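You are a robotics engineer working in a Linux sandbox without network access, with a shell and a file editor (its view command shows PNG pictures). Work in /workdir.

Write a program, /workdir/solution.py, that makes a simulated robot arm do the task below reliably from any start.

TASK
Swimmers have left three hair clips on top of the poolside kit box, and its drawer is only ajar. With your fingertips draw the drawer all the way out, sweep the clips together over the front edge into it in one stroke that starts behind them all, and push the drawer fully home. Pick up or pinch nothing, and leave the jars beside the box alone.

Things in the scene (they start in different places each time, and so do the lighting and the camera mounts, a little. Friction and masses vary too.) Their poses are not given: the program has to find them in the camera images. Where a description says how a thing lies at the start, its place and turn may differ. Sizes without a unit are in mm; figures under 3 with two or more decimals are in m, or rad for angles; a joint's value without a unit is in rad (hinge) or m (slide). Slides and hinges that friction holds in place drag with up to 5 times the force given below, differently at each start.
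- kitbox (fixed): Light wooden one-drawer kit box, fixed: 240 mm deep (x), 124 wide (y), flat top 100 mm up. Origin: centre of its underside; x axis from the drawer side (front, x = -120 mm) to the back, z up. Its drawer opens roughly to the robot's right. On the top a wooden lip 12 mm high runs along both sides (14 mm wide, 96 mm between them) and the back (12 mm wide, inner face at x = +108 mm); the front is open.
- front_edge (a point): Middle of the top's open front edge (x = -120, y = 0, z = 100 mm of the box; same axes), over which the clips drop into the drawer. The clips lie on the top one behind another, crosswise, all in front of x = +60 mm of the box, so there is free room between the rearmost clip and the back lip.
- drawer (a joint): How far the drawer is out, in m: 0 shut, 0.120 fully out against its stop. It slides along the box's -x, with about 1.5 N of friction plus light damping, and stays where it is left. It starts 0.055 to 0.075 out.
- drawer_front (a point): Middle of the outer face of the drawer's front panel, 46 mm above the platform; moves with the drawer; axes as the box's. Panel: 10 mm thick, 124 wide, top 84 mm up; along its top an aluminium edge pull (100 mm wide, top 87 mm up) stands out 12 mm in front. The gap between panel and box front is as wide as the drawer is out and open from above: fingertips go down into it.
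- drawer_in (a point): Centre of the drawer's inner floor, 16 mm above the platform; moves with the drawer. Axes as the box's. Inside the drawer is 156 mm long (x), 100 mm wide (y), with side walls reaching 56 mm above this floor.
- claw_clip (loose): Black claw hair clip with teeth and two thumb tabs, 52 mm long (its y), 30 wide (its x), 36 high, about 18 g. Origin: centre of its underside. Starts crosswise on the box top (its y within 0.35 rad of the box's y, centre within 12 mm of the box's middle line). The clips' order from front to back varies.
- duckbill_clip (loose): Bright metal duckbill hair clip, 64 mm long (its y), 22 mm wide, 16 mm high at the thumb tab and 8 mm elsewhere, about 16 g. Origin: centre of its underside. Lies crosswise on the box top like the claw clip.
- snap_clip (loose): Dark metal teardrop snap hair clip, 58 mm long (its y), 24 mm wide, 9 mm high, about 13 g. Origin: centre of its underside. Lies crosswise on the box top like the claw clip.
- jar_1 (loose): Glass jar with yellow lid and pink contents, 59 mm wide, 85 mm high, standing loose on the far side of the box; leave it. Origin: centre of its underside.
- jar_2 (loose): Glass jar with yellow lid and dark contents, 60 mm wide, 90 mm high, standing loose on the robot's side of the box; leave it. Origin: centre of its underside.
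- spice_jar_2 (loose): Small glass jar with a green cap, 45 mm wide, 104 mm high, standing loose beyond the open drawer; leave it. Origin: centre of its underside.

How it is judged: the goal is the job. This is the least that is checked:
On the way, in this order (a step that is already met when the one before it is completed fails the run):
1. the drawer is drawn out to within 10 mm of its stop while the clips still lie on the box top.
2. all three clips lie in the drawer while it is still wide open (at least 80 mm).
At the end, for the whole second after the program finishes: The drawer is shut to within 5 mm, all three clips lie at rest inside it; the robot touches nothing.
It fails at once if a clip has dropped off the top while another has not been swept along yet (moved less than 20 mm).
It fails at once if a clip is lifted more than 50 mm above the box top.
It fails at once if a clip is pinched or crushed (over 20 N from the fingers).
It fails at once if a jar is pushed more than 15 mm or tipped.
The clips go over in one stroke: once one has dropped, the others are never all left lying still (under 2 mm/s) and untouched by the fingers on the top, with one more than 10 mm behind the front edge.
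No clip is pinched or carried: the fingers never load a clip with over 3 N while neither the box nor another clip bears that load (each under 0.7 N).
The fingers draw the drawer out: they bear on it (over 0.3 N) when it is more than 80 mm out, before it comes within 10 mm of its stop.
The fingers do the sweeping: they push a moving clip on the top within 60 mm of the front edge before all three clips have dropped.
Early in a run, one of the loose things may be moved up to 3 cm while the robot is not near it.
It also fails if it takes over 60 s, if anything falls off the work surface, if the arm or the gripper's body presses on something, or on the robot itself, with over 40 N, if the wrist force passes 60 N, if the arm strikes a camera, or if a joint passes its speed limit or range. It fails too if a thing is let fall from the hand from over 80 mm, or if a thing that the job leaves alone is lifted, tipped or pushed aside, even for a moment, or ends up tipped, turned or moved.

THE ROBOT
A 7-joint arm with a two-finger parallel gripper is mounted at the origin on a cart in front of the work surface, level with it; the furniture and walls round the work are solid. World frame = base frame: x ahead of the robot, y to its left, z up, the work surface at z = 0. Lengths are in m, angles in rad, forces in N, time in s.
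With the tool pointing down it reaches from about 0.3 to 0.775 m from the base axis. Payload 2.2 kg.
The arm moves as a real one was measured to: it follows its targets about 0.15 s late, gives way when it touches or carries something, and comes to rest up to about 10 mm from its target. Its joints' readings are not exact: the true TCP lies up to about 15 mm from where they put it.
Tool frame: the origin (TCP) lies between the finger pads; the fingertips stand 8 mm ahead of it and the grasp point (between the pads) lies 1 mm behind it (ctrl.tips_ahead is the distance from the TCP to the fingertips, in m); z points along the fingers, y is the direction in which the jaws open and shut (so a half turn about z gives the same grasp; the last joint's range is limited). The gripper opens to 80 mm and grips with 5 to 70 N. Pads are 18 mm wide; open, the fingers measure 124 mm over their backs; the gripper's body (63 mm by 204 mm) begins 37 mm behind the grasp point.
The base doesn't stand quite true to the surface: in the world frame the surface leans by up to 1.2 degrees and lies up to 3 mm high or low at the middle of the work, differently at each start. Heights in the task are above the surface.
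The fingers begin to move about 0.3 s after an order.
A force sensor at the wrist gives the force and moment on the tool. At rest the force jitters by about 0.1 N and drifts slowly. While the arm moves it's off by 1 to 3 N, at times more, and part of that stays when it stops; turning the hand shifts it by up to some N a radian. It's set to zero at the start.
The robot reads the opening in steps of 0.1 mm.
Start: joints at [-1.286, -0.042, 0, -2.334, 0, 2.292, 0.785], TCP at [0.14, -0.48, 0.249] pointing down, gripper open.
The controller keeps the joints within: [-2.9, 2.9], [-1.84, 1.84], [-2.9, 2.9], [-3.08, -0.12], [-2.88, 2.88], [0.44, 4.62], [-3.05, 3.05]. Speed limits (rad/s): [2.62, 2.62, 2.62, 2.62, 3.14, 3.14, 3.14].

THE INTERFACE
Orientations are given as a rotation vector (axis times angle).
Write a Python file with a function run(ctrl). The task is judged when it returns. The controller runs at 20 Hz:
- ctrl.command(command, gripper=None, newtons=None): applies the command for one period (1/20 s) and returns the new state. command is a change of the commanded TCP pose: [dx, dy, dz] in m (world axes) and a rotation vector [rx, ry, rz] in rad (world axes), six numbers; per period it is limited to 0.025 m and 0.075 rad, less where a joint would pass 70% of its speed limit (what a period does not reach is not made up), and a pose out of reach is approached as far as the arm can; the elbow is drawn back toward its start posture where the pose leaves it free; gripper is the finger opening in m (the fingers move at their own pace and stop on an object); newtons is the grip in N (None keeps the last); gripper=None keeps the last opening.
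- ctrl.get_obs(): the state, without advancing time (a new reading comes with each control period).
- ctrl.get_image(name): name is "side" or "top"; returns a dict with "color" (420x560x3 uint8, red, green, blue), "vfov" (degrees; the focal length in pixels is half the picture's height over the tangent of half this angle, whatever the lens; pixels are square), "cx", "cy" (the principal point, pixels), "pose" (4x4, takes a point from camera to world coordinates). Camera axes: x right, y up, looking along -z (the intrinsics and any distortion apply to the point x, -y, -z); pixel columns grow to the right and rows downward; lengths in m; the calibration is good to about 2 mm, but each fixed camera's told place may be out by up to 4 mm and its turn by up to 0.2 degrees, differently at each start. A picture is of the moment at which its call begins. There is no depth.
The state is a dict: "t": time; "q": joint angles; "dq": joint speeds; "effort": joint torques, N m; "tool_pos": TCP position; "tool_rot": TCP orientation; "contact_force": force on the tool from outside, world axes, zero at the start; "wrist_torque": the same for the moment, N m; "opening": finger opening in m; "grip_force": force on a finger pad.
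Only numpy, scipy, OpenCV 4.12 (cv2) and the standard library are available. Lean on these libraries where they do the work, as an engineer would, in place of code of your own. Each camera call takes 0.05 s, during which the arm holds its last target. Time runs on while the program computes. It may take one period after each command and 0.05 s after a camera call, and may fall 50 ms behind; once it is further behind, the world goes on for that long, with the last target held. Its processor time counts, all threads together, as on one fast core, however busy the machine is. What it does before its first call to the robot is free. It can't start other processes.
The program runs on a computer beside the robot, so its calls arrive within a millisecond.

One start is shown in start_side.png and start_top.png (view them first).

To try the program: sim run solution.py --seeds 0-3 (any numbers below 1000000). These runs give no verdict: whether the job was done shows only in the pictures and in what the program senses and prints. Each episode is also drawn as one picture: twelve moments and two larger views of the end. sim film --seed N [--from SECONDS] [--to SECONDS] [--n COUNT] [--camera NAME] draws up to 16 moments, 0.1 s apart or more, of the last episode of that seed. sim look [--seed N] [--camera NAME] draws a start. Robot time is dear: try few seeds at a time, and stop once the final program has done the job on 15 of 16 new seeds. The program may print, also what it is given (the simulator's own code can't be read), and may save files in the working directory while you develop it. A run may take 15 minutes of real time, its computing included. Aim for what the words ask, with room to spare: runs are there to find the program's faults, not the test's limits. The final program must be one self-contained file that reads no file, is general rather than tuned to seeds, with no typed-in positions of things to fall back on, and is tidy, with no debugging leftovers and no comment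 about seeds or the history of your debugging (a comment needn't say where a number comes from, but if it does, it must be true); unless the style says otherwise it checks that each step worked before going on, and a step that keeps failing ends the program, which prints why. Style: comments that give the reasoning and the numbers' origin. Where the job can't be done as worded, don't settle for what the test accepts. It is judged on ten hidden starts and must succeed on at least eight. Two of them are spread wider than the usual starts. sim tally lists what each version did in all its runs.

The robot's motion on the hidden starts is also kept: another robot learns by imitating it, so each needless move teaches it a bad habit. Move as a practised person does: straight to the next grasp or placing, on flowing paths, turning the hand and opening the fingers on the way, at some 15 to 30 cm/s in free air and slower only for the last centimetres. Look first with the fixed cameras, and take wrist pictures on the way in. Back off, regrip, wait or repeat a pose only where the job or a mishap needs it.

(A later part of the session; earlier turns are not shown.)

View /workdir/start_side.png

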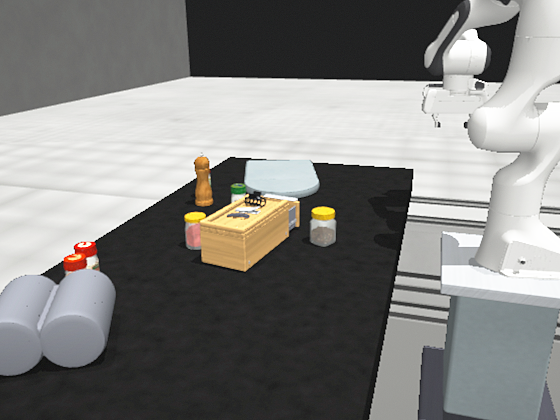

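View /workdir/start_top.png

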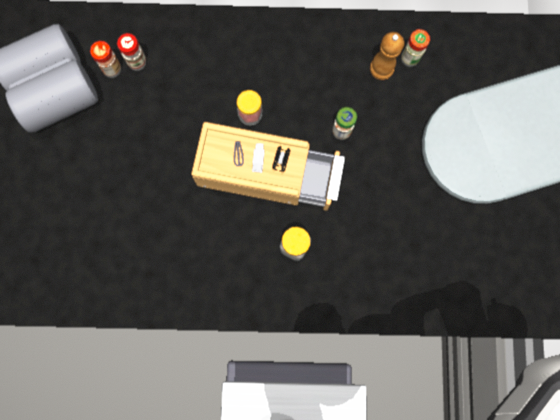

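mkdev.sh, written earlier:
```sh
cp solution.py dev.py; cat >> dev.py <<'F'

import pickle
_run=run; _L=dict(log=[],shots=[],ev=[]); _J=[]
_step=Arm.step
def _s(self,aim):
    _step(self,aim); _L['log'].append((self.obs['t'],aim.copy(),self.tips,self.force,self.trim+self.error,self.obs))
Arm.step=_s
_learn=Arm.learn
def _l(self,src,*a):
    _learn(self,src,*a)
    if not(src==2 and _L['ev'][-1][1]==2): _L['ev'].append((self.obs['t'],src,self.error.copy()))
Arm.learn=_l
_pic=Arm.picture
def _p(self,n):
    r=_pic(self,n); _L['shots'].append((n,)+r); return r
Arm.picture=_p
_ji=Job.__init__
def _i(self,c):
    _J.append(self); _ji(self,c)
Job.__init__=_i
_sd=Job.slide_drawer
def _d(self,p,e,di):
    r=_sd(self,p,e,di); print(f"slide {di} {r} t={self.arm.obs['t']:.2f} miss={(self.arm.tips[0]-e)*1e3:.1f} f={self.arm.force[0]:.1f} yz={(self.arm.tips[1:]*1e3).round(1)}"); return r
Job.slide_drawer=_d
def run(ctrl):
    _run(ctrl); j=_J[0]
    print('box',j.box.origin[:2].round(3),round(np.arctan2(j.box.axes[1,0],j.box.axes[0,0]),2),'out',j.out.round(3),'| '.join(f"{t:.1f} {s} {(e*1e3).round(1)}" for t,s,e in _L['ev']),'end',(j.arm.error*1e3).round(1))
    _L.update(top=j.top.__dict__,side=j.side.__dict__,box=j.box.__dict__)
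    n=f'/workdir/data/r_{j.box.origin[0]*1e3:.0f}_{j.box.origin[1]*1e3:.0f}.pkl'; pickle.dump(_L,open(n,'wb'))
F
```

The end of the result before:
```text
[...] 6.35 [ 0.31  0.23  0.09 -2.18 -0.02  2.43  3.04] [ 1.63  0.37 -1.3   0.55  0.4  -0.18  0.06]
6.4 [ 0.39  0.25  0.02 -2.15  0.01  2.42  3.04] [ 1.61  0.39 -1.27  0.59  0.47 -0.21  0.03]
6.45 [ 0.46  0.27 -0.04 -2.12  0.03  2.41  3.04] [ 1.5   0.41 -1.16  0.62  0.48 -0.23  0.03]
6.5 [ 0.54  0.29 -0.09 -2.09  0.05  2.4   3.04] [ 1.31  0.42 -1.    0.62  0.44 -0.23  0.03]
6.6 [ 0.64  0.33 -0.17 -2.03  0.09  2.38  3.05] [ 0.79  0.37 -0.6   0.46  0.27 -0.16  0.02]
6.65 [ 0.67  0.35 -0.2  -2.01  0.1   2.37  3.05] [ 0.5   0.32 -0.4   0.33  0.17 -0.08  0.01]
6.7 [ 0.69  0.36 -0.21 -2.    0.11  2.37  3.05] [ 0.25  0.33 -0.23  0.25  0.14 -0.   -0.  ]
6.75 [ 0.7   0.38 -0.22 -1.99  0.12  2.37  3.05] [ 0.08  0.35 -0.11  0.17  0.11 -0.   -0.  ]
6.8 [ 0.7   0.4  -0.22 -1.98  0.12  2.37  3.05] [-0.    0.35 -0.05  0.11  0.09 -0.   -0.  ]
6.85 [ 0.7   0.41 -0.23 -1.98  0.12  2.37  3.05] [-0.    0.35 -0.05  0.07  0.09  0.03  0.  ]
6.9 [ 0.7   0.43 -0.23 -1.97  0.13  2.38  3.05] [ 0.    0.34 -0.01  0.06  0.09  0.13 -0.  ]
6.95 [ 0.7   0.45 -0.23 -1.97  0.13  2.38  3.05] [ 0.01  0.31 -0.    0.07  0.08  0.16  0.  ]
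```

```bash
cd /workdir; python3 - <<'E'
s=open('solution.py').read()
def R(a,b):
    global s
    assert s.count(a)==1,a
    s=s.replace(a,b)
a=s.index("        # Fingers down and jaws across the box; the hand"); b=s.index("    @property\n    def reading")
s=s[:a]+'''        self.turn_left, self.turn_speed = self.working_turn(), 0.0
        # Spread the turn over the first way in, within the controller's 0.075 rad per period.
        self.top_turn_speed = min(np.linalg.norm(self.turn_left) / 35, 0.07)

    def working_turn(self):
        """The turn (world rotation vector) that sets the jaws across the box, fingers down.

        The last joint makes up for the arm's swing to the left, most of all at the
        back of the box. Where that would bring it near its 3.05 rad limit, the hand
        turns the other way, to the same pose with the fingers swapped.
        """
        turn = (Rotation.from_matrix(self.box.axes * [-1, 1, -1])
                * Rotation.from_rotvec(self.obs["tool_rot"]).inv()).as_rotvec()
        now, back = self.obs["tool_pos"], self.box.to_world([BACK_LIP_X, 0, 0])
        swing = np.arctan2(back[1], back[0]) - np.arctan2(now[1], now[0])
        if self.obs["q"][6] + swing - turn[2] > 2.95:
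            turn[2] += np.pi
        return turn

'''+s[b:]
R('''        # The turn eases in and out, at up to 0.04 rad per period (about half the limit).
        angle = np.linalg.norm(self.turn_left)
        self.turn_speed = min(self.turn_speed + 0.004, 0.04, 0.2 * angle)
''','''        angle, ease = np.linalg.norm(self.turn_left), 0.007  # ease: change of speed per period
        self.turn_speed = min(self.turn_speed + ease, self.top_turn_speed,
                              np.sqrt(ease * angle), angle)
''')
open('solution.py','w').write(s)
E
sed -i "s/^    _L.update(top/    print('q7',round(min(l[5]['q'][6] for l in _L['log']),2),round(max(l[5]['q'][6] for l in _L['log']),2),'minz',round(min(l[2][2] for l in _L['log'])*1e3,1),'pics',len(_L['shots']))\n&/" mkdev.sh
sh mkdev.sh; sim run dev.py --seeds 4-7
```

```text
seed 4: ran (14.55 s)
  peaks (forces smoothed over 0.04 s; joint_speed as a share of its limit): {'wrist_N': 14.04, 'joint_speed': 0.29}
  printed:
    slide -1 True t=4.70 miss=-0.5 f=11.7 yz=[-4.9 67.3]
    slide 1 True t=12.35 miss=-0.1 f=-13.0 yz=[ 4.  70.8]
    Done: the top is clear and the drawer is home.
    box [0.521 0.215] 1.28 out 0.062 2.6 side [  1.8   3.8 -11.5]| 2.7 top [  0.5   3.3 -11.9]| 4.7 0 [  1.    3.5 -11.8]| 6.5 side [  0.9   5.3 -11.8]| 7.5 2 [ 1.   5.8 -9.8]| 9.6 2 [ 1.   5.9 -9.6] end [ 1.   5.9 -9.6]
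    q7 -0.62 0.79 minz 67.1 pics 5
seed 5: ran (13.9 s)
  peaks (forces smoothed over 0.04 s; joint_speed as a share of its limit): {'wrist_N': 16.53, 'joint_speed': 0.28}
  printed:
    slide -1 True t=4.25 miss=-2.8 f=9.9 yz=[-0.7 69.4]
    slide 1 True t=11.70 miss=-0.1 f=-7.4 yz=[-1.3 69.2]
    Done: the top is clear and the drawer is home.
    box [0.498 0.091] 1.42 out 0.056 2.2 side [  2.4   1.6 -10.1]| 2.3 top [  0.2   0.9 -10.7]| 4.2 0 [ 3.   1.6 -9.9]| 6.0 side [ 3.   3.7 -8.5]| 7.0 2 [ 3.   3.8 -7.7]| 9.1 2 [ 3.   4.3 -4.4] end [ 3.   4.3 -4.4]
    q7 0.79 2.9 minz 67.7 pics 5
seed 6: ran (14.05 s)
  peaks (forces smoothed over 0.04 s; joint_speed as a share of its limit): {'wrist_N': 17.68, 'joint_speed': 0.26}
  printed:
    slide -1 True t=4.35 miss=-4.2 f=9.3 yz=[-1.  70.5]
    slide 1 True t=11.85 miss=-0.4 f=-8.4 yz=[-2.2 68.1]
    Done: the top is clear and the drawer is home.
    box [0.544 0.106] 1.49 out 0.065 2.4 side [  2.6   1.3 -10.2]| 2.5 top [ -1.3  -0.  -11.3]| 4.3 0 [  2.9   1.  -10. ]| 6.2 side [ 2.9  2.6 -9.4]| 7.1 2 [ 2.9  2.5 -9.8]| 9.2 2 [ 2.9  2.6 -8.9] end [ 2.9  2.6 -8.9]
    q7 0.79 2.82 minz 68.0 pics 5
seed 7: ran (13.75 s)
  peaks (forces smoothed over 0.04 s; joint_speed as a share of its limit): {'wrist_N': 16.66, 'joint_speed': 0.3}
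  printed:
    slide -1 True t=4.10 miss=-2.6 f=5.6 yz=[-1.8 69.2]
    slide 1 True t=11.55 miss=-0.6 f=-8.3 yz=[-0.5 71.1]
    Done: the top is clear and the drawer is home.
    box [0.488 0.109] 1.38 out 0.066 2.2 side [ 3.3 -1.4 -9.7]| 2.3 top [  0.2  -2.1 -10.6]| 4.1 0 [ 2.8 -1.2 -9.8]| 5.9 side [  2.8   0.8 -10. ]| 6.8 2 [ 2.8  0.9 -9.8]| 8.9 2 [ 2.9  1.6 -6. ] end [ 2.9  1.6 -6. ]
    q7 -0.98 0.79 minz 67.7 pics 5
seed 4 drawn, picture: /workdir/pics/film_24_4.png
seed 5 drawn, picture: /workdir/pics/film_24_5.png
seed 6 drawn, picture: /workdir/pics/film_24_6.png
seed 7 drawn, picture: /workdir/pics/film_24_7.png
4 run
```

```bash
cd /workdir; sed -i 's/-0.290\]/-0.298]/; s/axis 290 mm/axis 298 mm/' solution.py; cat > m.py <<'E'
from solution import *
import pickle,glob,os,sys
fs=sorted(glob.glob('data/r_*.pkl'),key=os.path.getmtime)[-int(sys.argv[1]):];o=[]
for f in fs:
    d=pickle.load(open(f,'rb'));top=Camera.__new__(Camera);top.__dict__=d['top'];box=Box.__new__(Box);box.__dict__=d['box']
    T=[s for s in d['shots'] if s[0]=='top']
    r=[plan_view(top,im,box,np.arange(-.28,.13,.001),np.arange(-.16,.09,.001),.1)[...,::-1].copy() for im in(top.first,T[-1][1])]
    cv2.putText(r[0],f[7:-4],(5,240),0,.6,(0,0,255),2);o.append(np.hstack(r))
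if len(o)%2:o.append(o[0]*0)
cv2.imwrite('pics/z.png',np.vstack([np.hstack(o[i:i+2]) for i in range(0,len(o),2)]))
E
python3 m.py 5; sim film --seed 6 --from 6.6 --to 10 --n 12
```

View /workdir/pics/z.png

```text
picture: /workdir/pics/part_0_6.png
```

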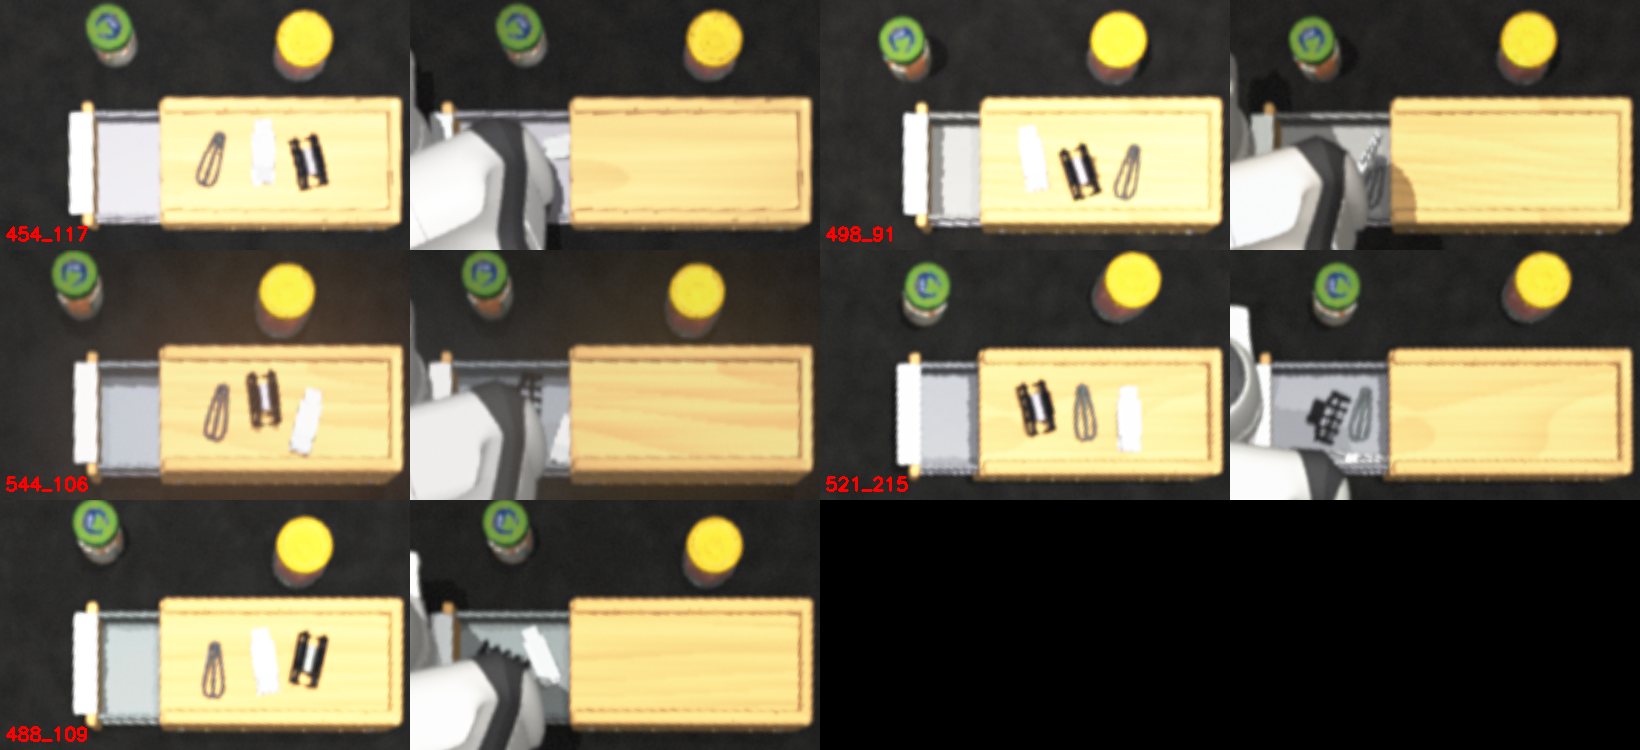

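View /workdir/pics/part_0_6.png

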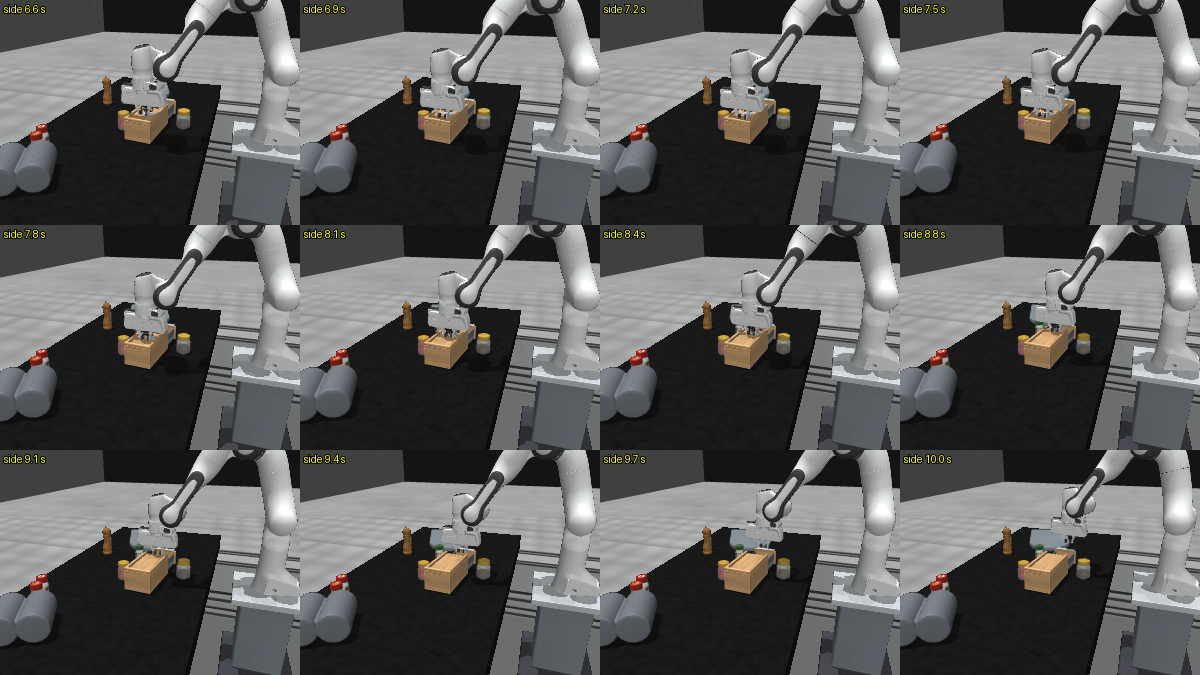

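```bash
cd /workdir; python3 - <<'E'
s=open('solution.py').read()
def R(a,b):
    global s
    assert s.count(a)==1,a
    s=s.replace(a,b)
R('''        is_arm = first + height == len(ys)  # only the arm reaches in over the lip
        if area > 80 and not is_arm:        # mm^2; the wiry snap clip covers several times this
''','''        # The forearm may cover the lip, or just graze the front edge; a clip does neither.
        is_arm = first + height == len(ys) or left + width < 15
        if area > 80 and not is_arm:  # mm^2; the wiry snap clip covers several times this
''')
a=s.index("    def go(self, legs):"); b=s.index("# ---------------------------------------------------------------- the job")
s=s[:a]+'''    def go(self, legs):
        for _ in self.follow(legs):
            pass

    def back_off(self, offset):
        """After a mishap: get clear of whatever the fingers met."""
        self.relax()
        self.go([(self.tips + offset, NEAR, 0)])


'''+s[b:]
R('''        gap_x = FRONT_X - self.out / 2
        lead_in = []
''','''        # Mid-gap, or nearer the panel if there is room: that keeps the body off the clips.
        gap_x = FRONT_X - max(self.out / 2, self.out - 0.025)
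''')
R('''            path = arm.follow(lead_in + [((gap_x, 0, CRUISE_Z + 0.015), FREE, 0.07),
                                         ((gap_x, 0, HOOK_Z), NEAR, 0.012),
                                         ((stop_x + 0.005, 0, HOOK_Z), SLIDE, 0),
                                         ((stop_x - 0.035, 0, HOOK_Z), CREEP, 0)])
''','''            path = arm.follow([((gap_x, 0, above_z), FREE, 0.07),
                               ((gap_x, 0, HOOK_Z), NEAR, 0.012),
                               ((stop_x + 0.005, 0, HOOK_Z), SLIDE, 0),
                               ((stop_x - 0.035, 0, HOOK_Z), CREEP, 0)])
''')
R('''self.out - 0.025)
''','''self.out - 0.025)
        above_z = CRUISE_Z + 0.015  # high enough to round the corner and still come down straight
''')
R('''                gap_x += -0.012 if on_box else 0.012
                lead_in = []
''','''                print("The fingers missed the gap: trying again.")
                gap_x += -0.015 if on_box else 0.015
                arm.back_off([0, 0, 0.040])
''')
R('''                gap_x = min(arm.tips[0] + 0.020, gap_x)
                lead_in = [self.let_go(-1)]
''','''                print("The drawer did not reach its stop: trying again.")
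                arm.back_off([0.020, 0, 0.050])
''')
a=s.index("    def set_down_behind_clips"); b=s.index("    def stroke")
s=s[:a]+'''    def set_down_behind_clips(self, lead_in):
        """Arc over the clips and feel for the top behind the rearmost; returns the stroke's y."""
        arm = self.arm
        rear_x, rear_y = self.clips[0]
        x = (max(rear_x, CLIPS_END_X - 0.010) + BACK_LIP_X) / 2
        # Between the rear clip's middle and the box's, which the other clips lie around.
        y = np.clip(0.6 * rear_y, -0.012, 0.012)
        way_there = lead_in + [((arm.tips[0] + 0.035, 0, CRUISE_Z), FREE, 0.05),
                               ((x, y, CRUISE_Z), FREE, 0.025)]
        for _ in range(TRIES):
            path = arm.follow(way_there + [((x, y, TOP_Z + 0.013), NEAR, 0),
                                           ((x, y, TOP_Z - 0.020), CREEP, 0)])
            for _ in path:
                if arm.tips[0] > x - 0.05:
                    break
            self.look_at_fingers()  # the error changes by a few mm along the box
            free_forces = []
            for _ in path:
                high = arm.tips[2] > TOP_Z + 0.020
                if arm.force[2] > (BUMP if high else TOUCH):
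                    break
                if high:  # zero the sensor on the way down, since it shifts as the arm moves
                    free_forces.append(arm.force + arm.rest_force)
                    arm.rest_force = np.median(free_forces, axis=0)
            # A lip or a clip would stop the fingers at least 8 mm too high.
            if arm.force[2] > TOUCH and arm.tips[2] < TOP_Z + 0.007:
                arm.touched(2, TOP_Z)
                return y
            print("The fingers did not land on the box top: trying again.")
            arm.back_off([0, 0, 0.045])
            way_there = []
        raise Failure("the fingers did not find the box top behind the clips")

'''+s[b:]
R('''            lead_in = [((outside_x, 0, HOP_Z + 0.020), NEAR, 0.02)]
''','''            arm.back_off([0, 0, 0.030])
            lead_in = []
''')
R('''            back, speed, _ = self.let_go(+1)
            arm.go([(back, speed, 0)])
''','''            print("The drawer is not home: pushing again.")
            arm.back_off([-0.015, 0, 0])
''')
open('solution.py','w').write(s)
E
sh mkdev.sh; cp dev.py fault.py; cat >> fault.py <<'E'

_do=drawer_out
drawer_out=lambda *a:_do(*a)+0.024      # aim onto the pull
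_c=clips_on_top; _n=[0]
def clips_on_top(*a):
    _n[0]+=1
    return [(-0.05,0.0)] if _n[0]==3 else _c(*a)   # pretend a clip stayed
_sd2=Job.slide_drawer; _m=[0]
def _d2(self,p,e,di):
    r=_sd2(self,p,e,di); _m[0]+=1
    return r and _m[0]!=2                # pretend the first push failed
Job.slide_drawer=_d2
E
sim run fault.py --seeds 8; sim run dev.py --seeds 9-11; python3 m.py 4
```

View /workdir/pics/z.png

```text
seed 8: ran (23.35 s)
  peaks (forces smoothed over 0.04 s; joint_speed as a share of its limit): {'wrist_N': 35.72, 'joint_speed': 0.3}
  printed:
    The fingers missed the gap: trying again.
    slide -1 True t=6.00 miss=-4.2 f=12.4 yz=[ 1.6 71.5]
    A clip stayed on the top: sweeping again.
    slide 1 True t=20.10 miss=-0.0 f=-12.6 yz=[-3.8 67. ]
    The drawer is not home: pushing again.
    slide 1 True t=21.15 miss=-0.2 f=-8.3 yz=[-4.3 66.8]
    Done: the top is clear and the drawer is home.
    box [0.444 0.117] 1.77 out 0.09 2.1 side [  3.    0.2 -11.5]| 2.2 top [ -1.    0.6 -12.5]| 3.9 side [ -0.6   1.3 -11.2]| 4.0 top [  0.3   1.4 -10.9]| 6.0 0 [ 4.5  1.4 -9.5]| 7.8 side [ 4.5  2.7 -7.6]| 8.8 2 [ 4.5  2.7 -6. ]| 10.8 2 [ 4.5  2.7 -7.2]| 14.2 side [ 4.5  2.7 -7.2]| 15.2 2 [ 4.5  2.7 -6.2]| 17.2 2 [ 4.5  2.7 -7.1] end [ 4.5  2.7 -7.1]
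    q7 0.79 2.61 minz 66.6 pics 9
seed 8 drawn, picture: /workdir/pics/film_25_8.png
1 run
seed 9: ran (13.8 s)
  peaks (forces smoothed over 0.04 s; joint_speed as a share of its limit): {'wrist_N': 20.0, 'joint_speed': 0.28}
  printed:
    slide -1 True t=4.00 miss=-5.8 f=7.4 yz=[ 0.6 72. ]
    slide 1 True t=11.60 miss=-0.8 f=-9.5 yz=[-6.3 65.9]
    Done: the top is clear and the drawer is home.
    box [ 0.506 -0.009] 1.76 out 0.059 2.0 side [  2.4  -7.7 -10.6]| 2.1 top [  1.2  -7.  -11. ]| 4.0 0 [ 7.  -7.  -9.3]| 5.8 side [ 7.  -3.9 -7.4]| 6.8 2 [ 7.  -3.8 -5.6]| 8.9 2 [ 7.  -3.9 -7.5] end [ 7.  -3.9 -7.5]
    q7 0.79 2.33 minz 65.4 pics 5
seed 10: ran (13.75 s)
  peaks (forces smoothed over 0.04 s; joint_speed as a share of its limit): {'wrist_N': 18.04, 'joint_speed': 0.29}
  printed:
    slide -1 True t=3.95 miss=-3.3 f=11.7 yz=[ 0.2 70. ]
    slide 1 True t=11.55 miss=-0.2 f=-11.4 yz=[-0.5 67.8]
    Done: the top is clear and the drawer is home.
    box [0.495 0.001] 1.32 out 0.06 1.9 side [  2.9   0.2 -11.4]| 1.9 top [  2.5   0.3 -11.5]| 4.0 0 [  5.8   1.4 -10.5]| 5.8 side [ 5.8  3.2 -8.2]| 6.7 2 [ 5.8  3.2 -8.3]| 8.8 2 [ 5.8  3.3 -7.4] end [ 5.8  3.3 -7.4]
    q7 0.79 2.81 minz 67.7 pics 5
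seed 11: ran (13.8 s)
  peaks (forces smoothed over 0.04 s; joint_speed as a share of its limit): {'wrist_N': 15.06, 'joint_speed': 0.3}
  printed:
    slide -1 True t=4.15 miss=-2.0 f=7.9 yz=[-3.8 67.6]
    slide 1 True t=11.60 miss=-0.5 f=-8.1 yz=[ 3.2 73.2]
    Done: the top is clear and the drawer is home.
    box [0.618 0.042] 1.24 out 0.065 2.2 side [-3.2  7.5 -4.9]| 2.4 top [-1.5  8.8 -4.5]| 4.2 0 [ 0.5  9.8 -3.9]| 6.0 side [ 0.5  9.9 -5.7]| 6.9 2 [ 0.4  9.7 -6.3]| 8.9 2 [ 0.4  9.7 -6.3] end [ 0.4  9.7 -6.3]
    q7 0.79 2.89 minz 67.5 pics 5
seed 9 drawn, picture: /workdir/pics/film_28_9.png
seed 10 drawn, picture: /workdir/pics/film_28_10.png
seed 11 drawn, picture: /workdir/pics/film_28_11.png
3 run
```

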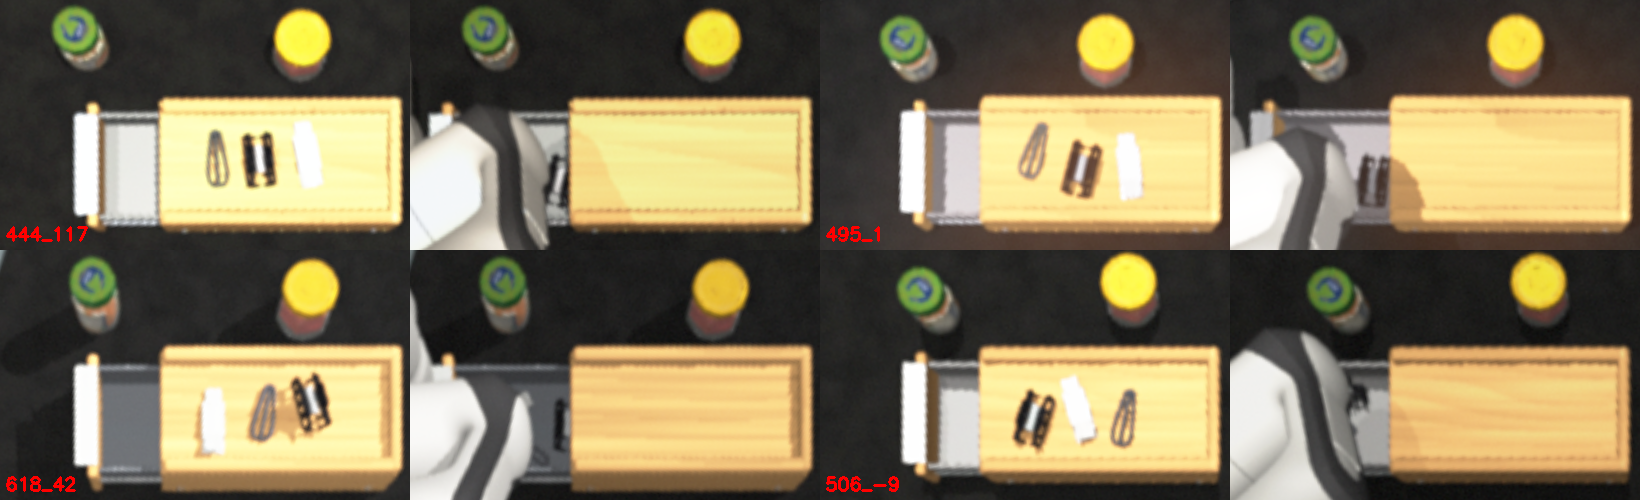

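```bash
cd /workdir; python3 - <<'E'
import re
s=open('solution.py').read()
def R(a,b):
    global s
    assert s.count(a)==1,a
    s=s.replace(a,b)
R('''# Fingertip heights.
# 15 mm below the pull's top; the gripper's body, 46 mm above the tips, then
# clears the lips (112 mm) and the tallest jar (104 mm).
HOOK_Z = 0.072
''','''# Where the fingertips go.
# At the drawer: 12 mm below the pull's top. The gripper's body, 46 mm above the
# tips, then clears the lips (112 mm) and the tallest jar (104 mm) even if the arm
# sags. That jar stands on the far side, so the hand also keeps a little to the near one.
HOOK_Y, HOOK_Z = 0.008, 0.075
''')
s=s.replace(", 0, HOOK_Z)",", HOOK_Y, HOOK_Z)").replace("(gap_x, 0, above_z)","(gap_x, HOOK_Y, above_z)").replace("(outside_x, 0, HOP_Z)","(outside_x, HOOK_Y, HOP_Z)").replace("[gap_x, 0, TOP_Z]","[gap_x, HOOK_Y, TOP_Z]")
R("(arm.tips[0] + 0.035, 0, CRUISE_Z)","(arm.tips[0] + 0.035, HOOK_Y, CRUISE_Z)")
R("end_x) < 0.015","end_x) < 0.020")
R("left_open < 0.003","left_open < 0.004")
R("arm.tips[2] < HOOK_Z + 0.008","arm.tips[2] < HOOK_Z + 0.005")
R('''        return [((home_x - 0.005, HOOK_Y, HOOK_Z), SLIDE, 0), ((home_x + 0.035, HOOK_Y, HOOK_Z), CREEP, 0)]''','''        return [((home_x - 0.005, HOOK_Y, HOOK_Z), SLIDE, 0),
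                ((home_x + 0.035, HOOK_Y, HOOK_Z), CREEP, 0)]''')
R('''            path = arm.follow([((arm.aim[0] - 0.040, arm.aim[1], HOP_Z), NEAR, 0.02),
                               ((outside_x, HOOK_Y, HOP_Z), FREE, 0.02),
                               ((outside_x, HOOK_Y, HOOK_Z), NEAR, 0.012)] + self.closing_legs(), SLIDE)
''','''            path = arm.follow([((arm.aim[0] - 0.040, arm.aim[1], HOP_Z), NEAR, 0.02),
                               ((outside_x, HOOK_Y, HOP_Z), FREE, 0.02),
                               ((outside_x, HOOK_Y, HOOK_Z), NEAR, 0.012),
                               *self.closing_legs()], SLIDE)
''')
R('''                if arm.tips[0] < PULL_X - TRAVEL and''','''                # Coming down outside the pull, the arm is furthest off the top: time to check it.
                if arm.tips[0] < PULL_X - TRAVEL and''')
R('''    def closing_legs():
''','''    def closing_legs():
        """The push home; as in drawing out, the target runs on past the stop."""
''')
R('''class Job:
''','''class Job:
    """The three steps, and what the cameras have shown so far."""

''')
open('solution.py','w').write(s)
E
sed -n '/^# -* moving/,$p' solution.py; awk 'length>100' solution.py
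```

```text
# ---------------------------------------------------------------- moving

def plan(start, speed, legs):
    """Times and points of a flowing path from start, entered at the given speed.

    Each leg is (point, top speed on the way to it, how far from it the corner is
    rounded). The path ends at rest.
    """
    corners = np.array([start] + [leg[0] for leg in legs], float)
    points, limits = [corners[:1]], [[speed]]
    blend = np.linspace(0, 1, 21)[1:, None]
    for k, (_, top_speed, rounding) in enumerate(legs, 1):
        here, corner = points[-1][-1], corners[k]
        back, ahead = here - corner, corners[min(k + 1, len(legs))] - corner
        to_back, to_ahead = np.linalg.norm(back) + 1e-9, np.linalg.norm(ahead) + 1e-9
        enter = corner + back * min(rounding / to_back, 0.9)
        points.append(np.linspace(here, enter, int(to_back / 0.002) + 3)[1:])
        limits.append(np.full(len(points[-1]), top_speed))
        if rounding:
            leave = corner + ahead * min(rounding / to_ahead, 0.6)
            points.append((1 - blend) ** 2 * enter + 2 * blend * (1 - blend) * corner
                          + blend ** 2 * leave)
            limits.append(np.linspace(top_speed, legs[k][1], len(blend)))
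    points, speeds = np.vstack(points), np.concatenate(limits)
    steps = np.diff(points, axis=0)
    lengths = np.linalg.norm(steps, axis=1) + 1e-9
    bends = np.linalg.norm(np.diff(steps / lengths[:, None], axis=0), axis=1) / lengths[1:]
    speeds[1:-1] = np.minimum(speeds[1:-1], np.sqrt(ACCEL / (bends + 1e-9)))
    speeds[-1] = 0.0
    for k, length in enumerate(lengths):
        speeds[k + 1] = min(speeds[k + 1], np.sqrt(speeds[k] ** 2 + 2 * ACCEL * length))
    for k, length in reversed(list(enumerate(lengths))):
        speeds[k] = min(speeds[k], np.sqrt(speeds[k + 1] ** 2 + 2 * ACCEL * length))
    return np.r_[0, np.cumsum(2 * lengths / (speeds[:-1] + speeds[1:]))], points


def point_at(t, times, points):
    return np.array([np.interp(t, times, column) for column in np.transpose(points)])


class Arm:
    """Steers the true fingertips along paths in the box's frame."""

    def __init__(self, ctrl, box):
        self.ctrl, self.box = ctrl, box
        self.obs = ctrl.get_obs()
        self.clues = {}
        self.error = np.zeros(3)       # true fingertips minus where the joints put them
        self.allowed = np.zeros(3)     # as much of the error as the targets allow for so far
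        self.aim = self.reading        # where the fingertips should be
        self.trim = np.zeros(3)        # added to the target against the joints' friction
        self.gliding = False           # on the box top, where only y is steered by position
        self.sent = self.aim.copy()
        self.past_times, self.past_targets = [self.obs["t"]], [self.aim]
        self.rest_force = np.zeros(3)
        self.turn_left, self.turn_speed = self.working_turn(), 0.0
        # Spread the turn over the first way in, within the controller's 0.075 rad per period.
        self.top_turn_speed = min(np.linalg.norm(self.turn_left) / 35, 0.07)

    def working_turn(self):
        """The turn (world rotation vector) that sets the jaws across the box, fingers down.

        The last joint makes up for the arm's swing to the left, most of all at the
        back of the box. Where that would bring it near its 3.05 rad limit, the hand
        turns the other way, to the same pose with the fingers swapped.
        """
        turn = (Rotation.from_matrix(self.box.axes * [-1, 1, -1])
                * Rotation.from_rotvec(self.obs["tool_rot"]).inv()).as_rotvec()
        now, back = self.obs["tool_pos"], self.box.to_world([BACK_LIP_X, 0, 0])
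        swing = np.arctan2(back[1], back[0]) - np.arctan2(now[1], now[0])
        if self.obs["q"][6] + swing - turn[2] > 2.95:
            turn[2] += np.pi
        return turn

    @property
    def reading(self):
        ahead = Rotation.from_rotvec(self.obs["tool_rot"]).apply([0, 0, self.ctrl.tips_ahead])
        return self.box.from_world(self.obs["tool_pos"] + ahead)

    @property
    def tips(self):
        return self.reading + self.error

    @property
    def force(self):
        return self.obs["contact_force"] @ self.box.axes - self.rest_force

    def learn(self, source, rows, values, accuracy):
        """Record that rows @ error = values, and estimate the error from all latest clues."""
        self.clues[source] = np.c_[np.atleast_2d(rows), values] / accuracy
        prior = np.c_[np.eye(3), np.zeros(3)] / 0.010
        system = np.vstack([prior, *self.clues.values()])
        self.error = np.linalg.lstsq(system[:, :3], system[:, 3], rcond=None)[0]

    def touched(self, axis, where):
        """A contact has shown the fingertips to be at `where` on one axis."""
        self.learn(axis, np.eye(3)[axis], [where - self.reading[axis]], 0.0003)

    def relax(self):
        """Aim at where the fingertips are, which takes the load off whatever they press on."""
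        self.aim, self.allowed = self.tips, self.error.copy()
        self.past_times, self.past_targets = [self.obs["t"]], [self.reading]

    def picture(self, name):
        """A picture and the state at its moment."""
        then, rgb = self.obs, self.ctrl.get_image(name)["color"]
        self.obs = self.ctrl.get_obs()
        return rgb, then

    def step(self, aim):
        """One control period towards aim."""
        self.allowed += np.clip(self.error - self.allowed, -0.002, 0.002)  # blend corrections in
        target = aim - self.allowed
        # Joint friction leaves the arm up to 10 mm short. A mild PI loop (stronger integral
        # action sways) takes that out, except in contact, where it would only build up force.
        due = point_at(self.obs["t"] - LAG, self.past_times[-20:], self.past_targets[-20:])
        steered = np.array([0, 1, 0]) if self.gliding else np.linalg.norm(self.force) < 4.0
        short = steered * np.clip(due - self.reading, -0.010, 0.010)
        self.trim = np.clip(self.trim + 0.06 * short, -0.012, 0.012)
        move = target + self.trim + 0.4 * short - self.sent
        move *= min(1.0, 0.024 / (np.linalg.norm(move) + 1e-9))  # the controller takes 25 mm
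        angle, ease = np.linalg.norm(self.turn_left), 0.007  # ease: change of speed per period
        self.turn_speed = min(self.turn_speed + ease, self.top_turn_speed,
                              np.sqrt(ease * angle), angle)
        turn = self.turn_left * self.turn_speed / (angle + 1e-9)
        self.obs = self.ctrl.command(np.r_[self.box.axes @ move, turn], gripper=OPENING)
        self.aim, self.sent, self.turn_left = aim, self.sent + move, self.turn_left - turn
        self.past_times.append(self.obs["t"])
        self.past_targets.append(target)

    def follow(self, legs, speed=0.0):
        """Follow plan()'s path, yielding each period so that the caller can watch or stop.

        The path runs by the clock, so a picture taken on the way does not check the motion.
        """
        times, points = plan(self.aim, speed, legs)
        start = self.obs["t"]
        while self.obs["t"] - start < times[-1] + LAG:
            self.step(point_at(self.obs["t"] - start + PERIOD, times, points))
            yield

    def go(self, legs):
        for _ in self.follow(legs):
            pass

    def back_off(self, offset):
        """After a mishap: get clear of whatever the fingers met."""
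        self.relax()
        self.go([(self.tips + offset, NEAR, 0)])


# ---------------------------------------------------------------- the job

class Job:
    """The three steps, and what the cameras have shown so far."""

    def __init__(self, ctrl):
        self.top, self.side = Camera(ctrl.get_image("top")), Camera(ctrl.get_image("side"))
        self.box = find_box(self.top)
        align_to_box(self.side, self.box)
        self.out = drawer_out(self.top, self.box)
        self.clips = clips_on_top(self.top, self.top.first, self.box)
        if not self.clips:
            raise Failure("no clips seen on the box top")
        self.arm = Arm(ctrl, self.box)

    def look_at_fingers(self):
        """The side camera gives the fingers' height and their place across the box."""
        rgb, obs = self.arm.picture("side")
        shift = hand_shift(self.side, rgb, obs)
        if shift is not None:
            self.arm.learn("side", self.side.sensitivity(obs["tool_pos"], self.box), shift, 0.5)
        return shift is not None

    def look_at_wrist(self):
        """The top camera adds the place along the box, less surely: the cap is far from the tips."""
        cap, shift = cap_shift(self.top, *self.arm.picture("top"))
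        if shift is not None:
            self.arm.learn("top", self.top.sensitivity(cap, self.box), shift, 2.0)

    def slide_drawer(self, path, end_x, direction):
        """Go on along a path until the drawer stops the fingers; True if that is near end_x.

        The drawer's friction varies fivefold, so no fixed force marks its end: the
        fingers must stand still, and the load rise well above what sliding took.
        """
        arm = self.arm
        trail, loads = [], []
        for _ in path:
            trail.append(arm.tips[0])
            loads.append(-direction * arm.force[0])
            near_end = abs(trail[-1] - end_x) < 0.020
            stalled = len(trail) > 2 and abs(trail[-1] - trail[-3]) < 0.0007
            if near_end and stalled and loads[-1] > np.median(loads[-20:]) + 4.0:
                return True
            if loads[-1] > JAM:
                return near_end
        return False

    def let_go(self, direction):
        """The leg that takes the load off the drawer before the fingers rise, so they don't drag."""
        self.arm.relax()
        return self.arm.tips + [-direction * 0.015, 0, 0], NEAR, 0.012

    def open_drawer(self):
        """Dip the fingertips into the gap behind the panel and draw it out to its stop."""
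        arm = self.arm
        stop_x = FRONT_X - TRAVEL + FINGER_HALF
        # Mid-gap, or nearer the panel if there is room: that keeps the body off the clips.
        gap_x = FRONT_X - max(self.out / 2, self.out - 0.025)
        above_z = CRUISE_Z + 0.015  # high enough to round the corner and still come down straight
        for _ in range(TRIES):
            # The target runs 35 mm past the stop: the arm gives about 1.3 mm per newton.
            path = arm.follow([((gap_x, HOOK_Y, above_z), FREE, 0.07),
                               ((gap_x, HOOK_Y, HOOK_Z), NEAR, 0.012),
                               ((stop_x + 0.005, HOOK_Y, HOOK_Z), SLIDE, 0),
                               ((stop_x - 0.035, HOOK_Y, HOOK_Z), CREEP, 0)])
            if not self.enter_gap(path, gap_x):
                # Landed beside the gap; the height tells whether on the box or on the pull.
                on_box = arm.tips[2] > (TOP_Z + PULL_Z) / 2
                print("The fingers missed the gap: trying again.")
                gap_x += -0.015 if on_box else 0.015
                arm.back_off([0, 0, 0.040])
            elif self.slide_drawer(path, stop_x, -1):
                arm.touched(0, stop_x)
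                return
            else:
                print("The drawer did not reach its stop: trying again.")
                arm.back_off([0.020, 0, 0.050])
        raise Failure("the drawer could not be drawn out to its stop")

    def enter_gap(self, path, gap_x):
        """Locate the hand on the way in and go down; False if the fingers land on something."""
        arm = self.arm
        located = wrist_seen = False
        for _ in path:
            # 14 cm out, the error is already much as at the gap, with time left to correct it.
            distance = np.linalg.norm(arm.tips - [gap_x, HOOK_Y, TOP_Z])
            if distance < 0.14 and not located:
                located = self.look_at_fingers()
                if not located and distance < 0.04:
                    raise Failure("the hand could not be located in the side picture")
            elif located and not wrist_seen:
                self.look_at_wrist()
                wrist_seen = True
            if arm.force[2] > BUMP:
                return False
            if located and arm.tips[2] < HOOK_Z + 0.005:
                return True
        return False

    def set_down_behind_clips(self, lead_in):
        """Arc over the clips and feel for the top behind the rearmost; returns the stroke's y."""
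        arm = self.arm
        rear_x, rear_y = self.clips[0]
        x = (max(rear_x, CLIPS_END_X - 0.010) + BACK_LIP_X) / 2
        # Between the rear clip's middle and the box's, which the other clips lie around.
        y = np.clip(0.6 * rear_y, -0.012, 0.012)
        way_there = lead_in + [((arm.tips[0] + 0.035, HOOK_Y, CRUISE_Z), FREE, 0.05),
                               ((x, y, CRUISE_Z), FREE, 0.025)]
        for _ in range(TRIES):
            path = arm.follow(way_there + [((x, y, TOP_Z + 0.013), NEAR, 0),
                                           ((x, y, TOP_Z - 0.020), CREEP, 0)])
            for _ in path:
                if arm.tips[0] > x - 0.05:
                    break
            self.look_at_fingers()  # the error changes by a few mm along the box
            free_forces = []
            for _ in path:
                high = arm.tips[2] > TOP_Z + 0.020
                if arm.force[2] > (BUMP if high else TOUCH):
                    break
                if high:  # zero the sensor on the way down, since it shifts as the arm moves
                    free_forces.append(arm.force + arm.rest_force)
                    arm.rest_force = np.median(free_forces, axis=0)
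            # A lip or a clip would stop the fingers at least 8 mm too high.
            if arm.force[2] > TOUCH and arm.tips[2] < TOP_Z + 0.007:
                arm.touched(2, TOP_Z)
                return y
            print("The fingers did not land on the box top: trying again.")
            arm.back_off([0, 0, 0.045])
            way_there = []
        raise Failure("the fingers did not find the box top behind the clips")

    def stroke(self, y):
        """Sweep to the front edge, the fingertips gliding on the top.

        The flat clips are 8 mm high and the top may lean by half of that along
        the stroke, so its height is followed by feel.
        """
        arm = self.arm
        arm.relax()
        arm.gliding = True
        arm.trim[2] = -0.002  # the arm presses with about 1.5 N per mm
        for _ in arm.follow([((FRONT_X - 0.070, y, TOP_Z), SLIDE, 0)]):
            arm.trim[2] += 0.00012 * np.clip(arm.force[2] - PRESS, -4, 4)
            if arm.tips[0] < FRONT_X:
                # The fingers' front has passed the edge; their heel still rests on the top.
                arm.touched(2, TOP_Z)
                arm.gliding, arm.trim[2] = False, 0.0
                return
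            if arm.force[0] > JAM:
                break
        raise Failure("the sweep was blocked on the box top")

    def sweep_clips(self):
        """Sweep, and carry on over the pull; returns the path that goes on to shut the drawer."""
        arm = self.arm
        # A clip may have been moved since the first look; the rear of the top is in view now.
        self.clips = clips_on_top(self.top, arm.picture("top")[0], self.box) or self.clips
        lead_in = [self.let_go(-1)]
        outside_x = PULL_X - TRAVEL - FINGER_HALF - 0.020
        for _ in range(TRIES):
            self.stroke(self.set_down_behind_clips(lead_in))
            path = arm.follow([((arm.aim[0] - 0.040, arm.aim[1], HOP_Z), NEAR, 0.02),
                               ((outside_x, HOOK_Y, HOP_Z), FREE, 0.02),
                               ((outside_x, HOOK_Y, HOOK_Z), NEAR, 0.012),
                               *self.closing_legs()], SLIDE)
            for _ in path:
                if np.linalg.norm(arm.force) > JAM:
                    raise Failure("the fingers struck something on the way round the drawer")
                # Coming down outside the pull, the arm is furthest off the top: time to check it.
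                if arm.tips[0] < PULL_X - TRAVEL and arm.tips[2] < PULL_Z + 0.008:
                    break
            self.clips = clips_on_top(self.top, arm.picture("top")[0], self.box)
            if not self.clips:
                return path
            print("A clip stayed on the top: sweeping again.")
            arm.back_off([0, 0, 0.030])
            lead_in = []
        raise Failure("a clip keeps staying on the box top")

    @staticmethod
    def closing_legs():
        """The push home; as in drawing out, the target runs on past the stop."""
        home_x = PULL_X - FINGER_HALF
        return [((home_x - 0.005, HOOK_Y, HOOK_Z), SLIDE, 0),
                ((home_x + 0.035, HOOK_Y, HOOK_Z), CREEP, 0)]

    def close_drawer(self, path):
        """Push on the pull until the drawer is home, then draw back clear of it."""
        arm = self.arm
        home_x = PULL_X - FINGER_HALF
        for _ in range(TRIES):
            stopped = self.slide_drawer(path, home_x, +1)
            # The outer stop fixed x to about a millimetre, so this measures what is left open.
            left_open = home_x - arm.tips[0]
            if stopped and left_open < 0.004:
                arm.go([self.let_go(+1), (arm.tips + [-0.030, 0, 0.060], NEAR, 0)])
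                return
            # Easing off lets a clip that has wedged fall flat.
            print("The drawer is not home: pushing again.")
            arm.back_off([-0.015, 0, 0])
            path = arm.follow(self.closing_legs())
        raise Failure(f"the drawer jams {left_open * 1e3:.0f} mm short of home")


def run(ctrl):
    try:
        job = Job(ctrl)
        job.open_drawer()
        job.close_drawer(job.sweep_clips())
        print("Done: the top is clear and the drawer is home.")
    except Failure as failure:
        print(f"Stopped: {failure}.")
    wires = (cv2.morphologyEx(view[..., 0], cv2.MORPH_BLACKHAT, np.ones((11, 11))) > 40) & (tint < 0.38)
        """The top camera adds the place along the box, less surely: the cap is far from the tips."""
        """The leg that takes the load off the drawer before the fingers rise, so they don't drag."""
```

```bash
cd /workdir; python3 - <<'E'
s=open('solution.py').read()
def R(a,b):
    global s
    assert s.count(a)==1,a
    s=s.replace(a,b)
R('''            if located and arm.tips[2] < HOOK_Z + 0.005:
''','''            # The arm lags, so it is down only once its target is 2 cm into the pull.
            if arm.aim[2] < HOOK_Z + 0.001 and arm.aim[0] < gap_x - 0.020:
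''')
R("2 cm into the pull.","2 cm along the outward leg.")
R('''        raise Failure("the sweep was blocked''','''        arm.gliding = False
        arm.back_off([0.010, 0, 0.040])
        raise Failure("the sweep was blocked''')
R('''                    raise Failure("the fingers struck''','''                    arm.back_off([0, 0, 0.040])
                    raise Failure("the fingers struck''')
R('''    wires = (cv2.morphologyEx(view[..., 0], cv2.MORPH_BLACKHAT, np.ones((11, 11))) > 40) & (tint < 0.38)
''','''    thin_dark = cv2.morphologyEx(view[..., 0], cv2.MORPH_BLACKHAT, np.ones((11, 11))) > 40
    wires = thin_dark & (tint < 0.38)
''')
R("The top camera adds the place along the box, less surely: the cap is far from the tips.","The top camera adds the place along the box, less surely: the cap is far up.")
R("The leg that takes the load off the drawer before the fingers rise, so they don't drag.","The leg that unloads the drawer before the fingers rise, so they don't drag on it.")
open('solution.py','w').write(s)
E
sim run solution.py --seeds 100-103
```

```text
seed 100: ran (14.0 s)
  peaks (forces smoothed over 0.04 s; joint_speed as a share of its limit): {'wrist_N': 13.37, 'joint_speed': 0.29}
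  printed:
    Done: the top is clear and the drawer is home.
seed 101: ran (13.75 s)
  peaks (forces smoothed over 0.04 s; joint_speed as a share of its limit): {'wrist_N': 16.08, 'joint_speed': 0.24}
  printed:
    Done: the top is clear and the drawer is home.
seed 102: ran (14.25 s)
  peaks (forces smoothed over 0.04 s; joint_speed as a share of its limit): {'wrist_N': 15.77, 'joint_speed': 0.3}
  printed:
    Done: the top is clear and the drawer is home.
seed 103: ran (13.7 s)
  peaks (forces smoothed over 0.04 s; joint_speed as a share of its limit): {'wrist_N': 20.6, 'joint_speed': 0.29}
  printed:
    Done: the top is clear and the drawer is home.
seed 100 drawn, picture: /workdir/pics/film_32_100.png
seed 101 drawn, picture: /workdir/pics/film_32_101.png
seed 102 drawn, picture: /workdir/pics/film_32_102.png
seed 103 drawn, picture: /workdir/pics/film_32_103.png
4 run
```

```bash
cd /workdir; sim run solution.py --seeds 104-109 | grep -v drawn
cat > e.py <<'E'
import cv2,glob,sys,numpy as np
o=[]
for s in range(int(sys.argv[1]),int(sys.argv[2])+1):
    im=cv2.imread(glob.glob(f'pics/film_*_{s}.png')[-1])
    v=np.hstack([im[770:1040,150:470],im[820:1040+50,760:1020]]); v=cv2.convertScaleAbs(v,alpha=1.4)
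    cv2.putText(v,str(s),(5,20),0,.7,(0,0,255),2);o.append(v)
while len(o)%3:o.append(o[0]*0)
cv2.imwrite('pics/z.png',np.vstack([np.hstack(o[i:i+3]) for i in range(0,len(o),3)]))
E
python3 e.py 100 109
```

View /workdir/pics/z.png

```text
seed 104: ran (13.85 s)
  peaks (forces smoothed over 0.04 s; joint_speed as a share of its limit): {'wrist_N': 13.76, 'joint_speed': 0.29}
  printed:
    Done: the top is clear and the drawer is home.
seed 105: ran (14.45 s)
  peaks (forces smoothed over 0.04 s; joint_speed as a share of its limit): {'wrist_N': 14.83, 'joint_speed': 0.24}
  printed:
    Done: the top is clear and the drawer is home.
seed 106: ran (14.25 s)
  peaks (forces smoothed over 0.04 s; joint_speed as a share of its limit): {'wrist_N': 16.54, 'joint_speed': 0.26}
  printed:
    Done: the top is clear and the drawer is home.
seed 107: ran (14.05 s)
  peaks (forces smoothed over 0.04 s; joint_speed as a share of its limit): {'wrist_N': 17.83, 'joint_speed': 0.25}
  printed:
    Done: the top is clear and the drawer is home.
seed 108: ran (14.0 s)
  peaks (forces smoothed over 0.04 s; joint_speed as a share of its limit): {'wrist_N': 16.27, 'joint_speed': 0.29}
  printed:
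    Done: the top is clear and the drawer is home.
seed 109: ran (13.6 s)
  peaks (forces smoothed over 0.04 s; joint_speed as a share of its limit): {'wrist_N': 17.73, 'joint_speed': 0.29}
  printed:
    Done: the top is clear and the drawer is home.
6 run
```

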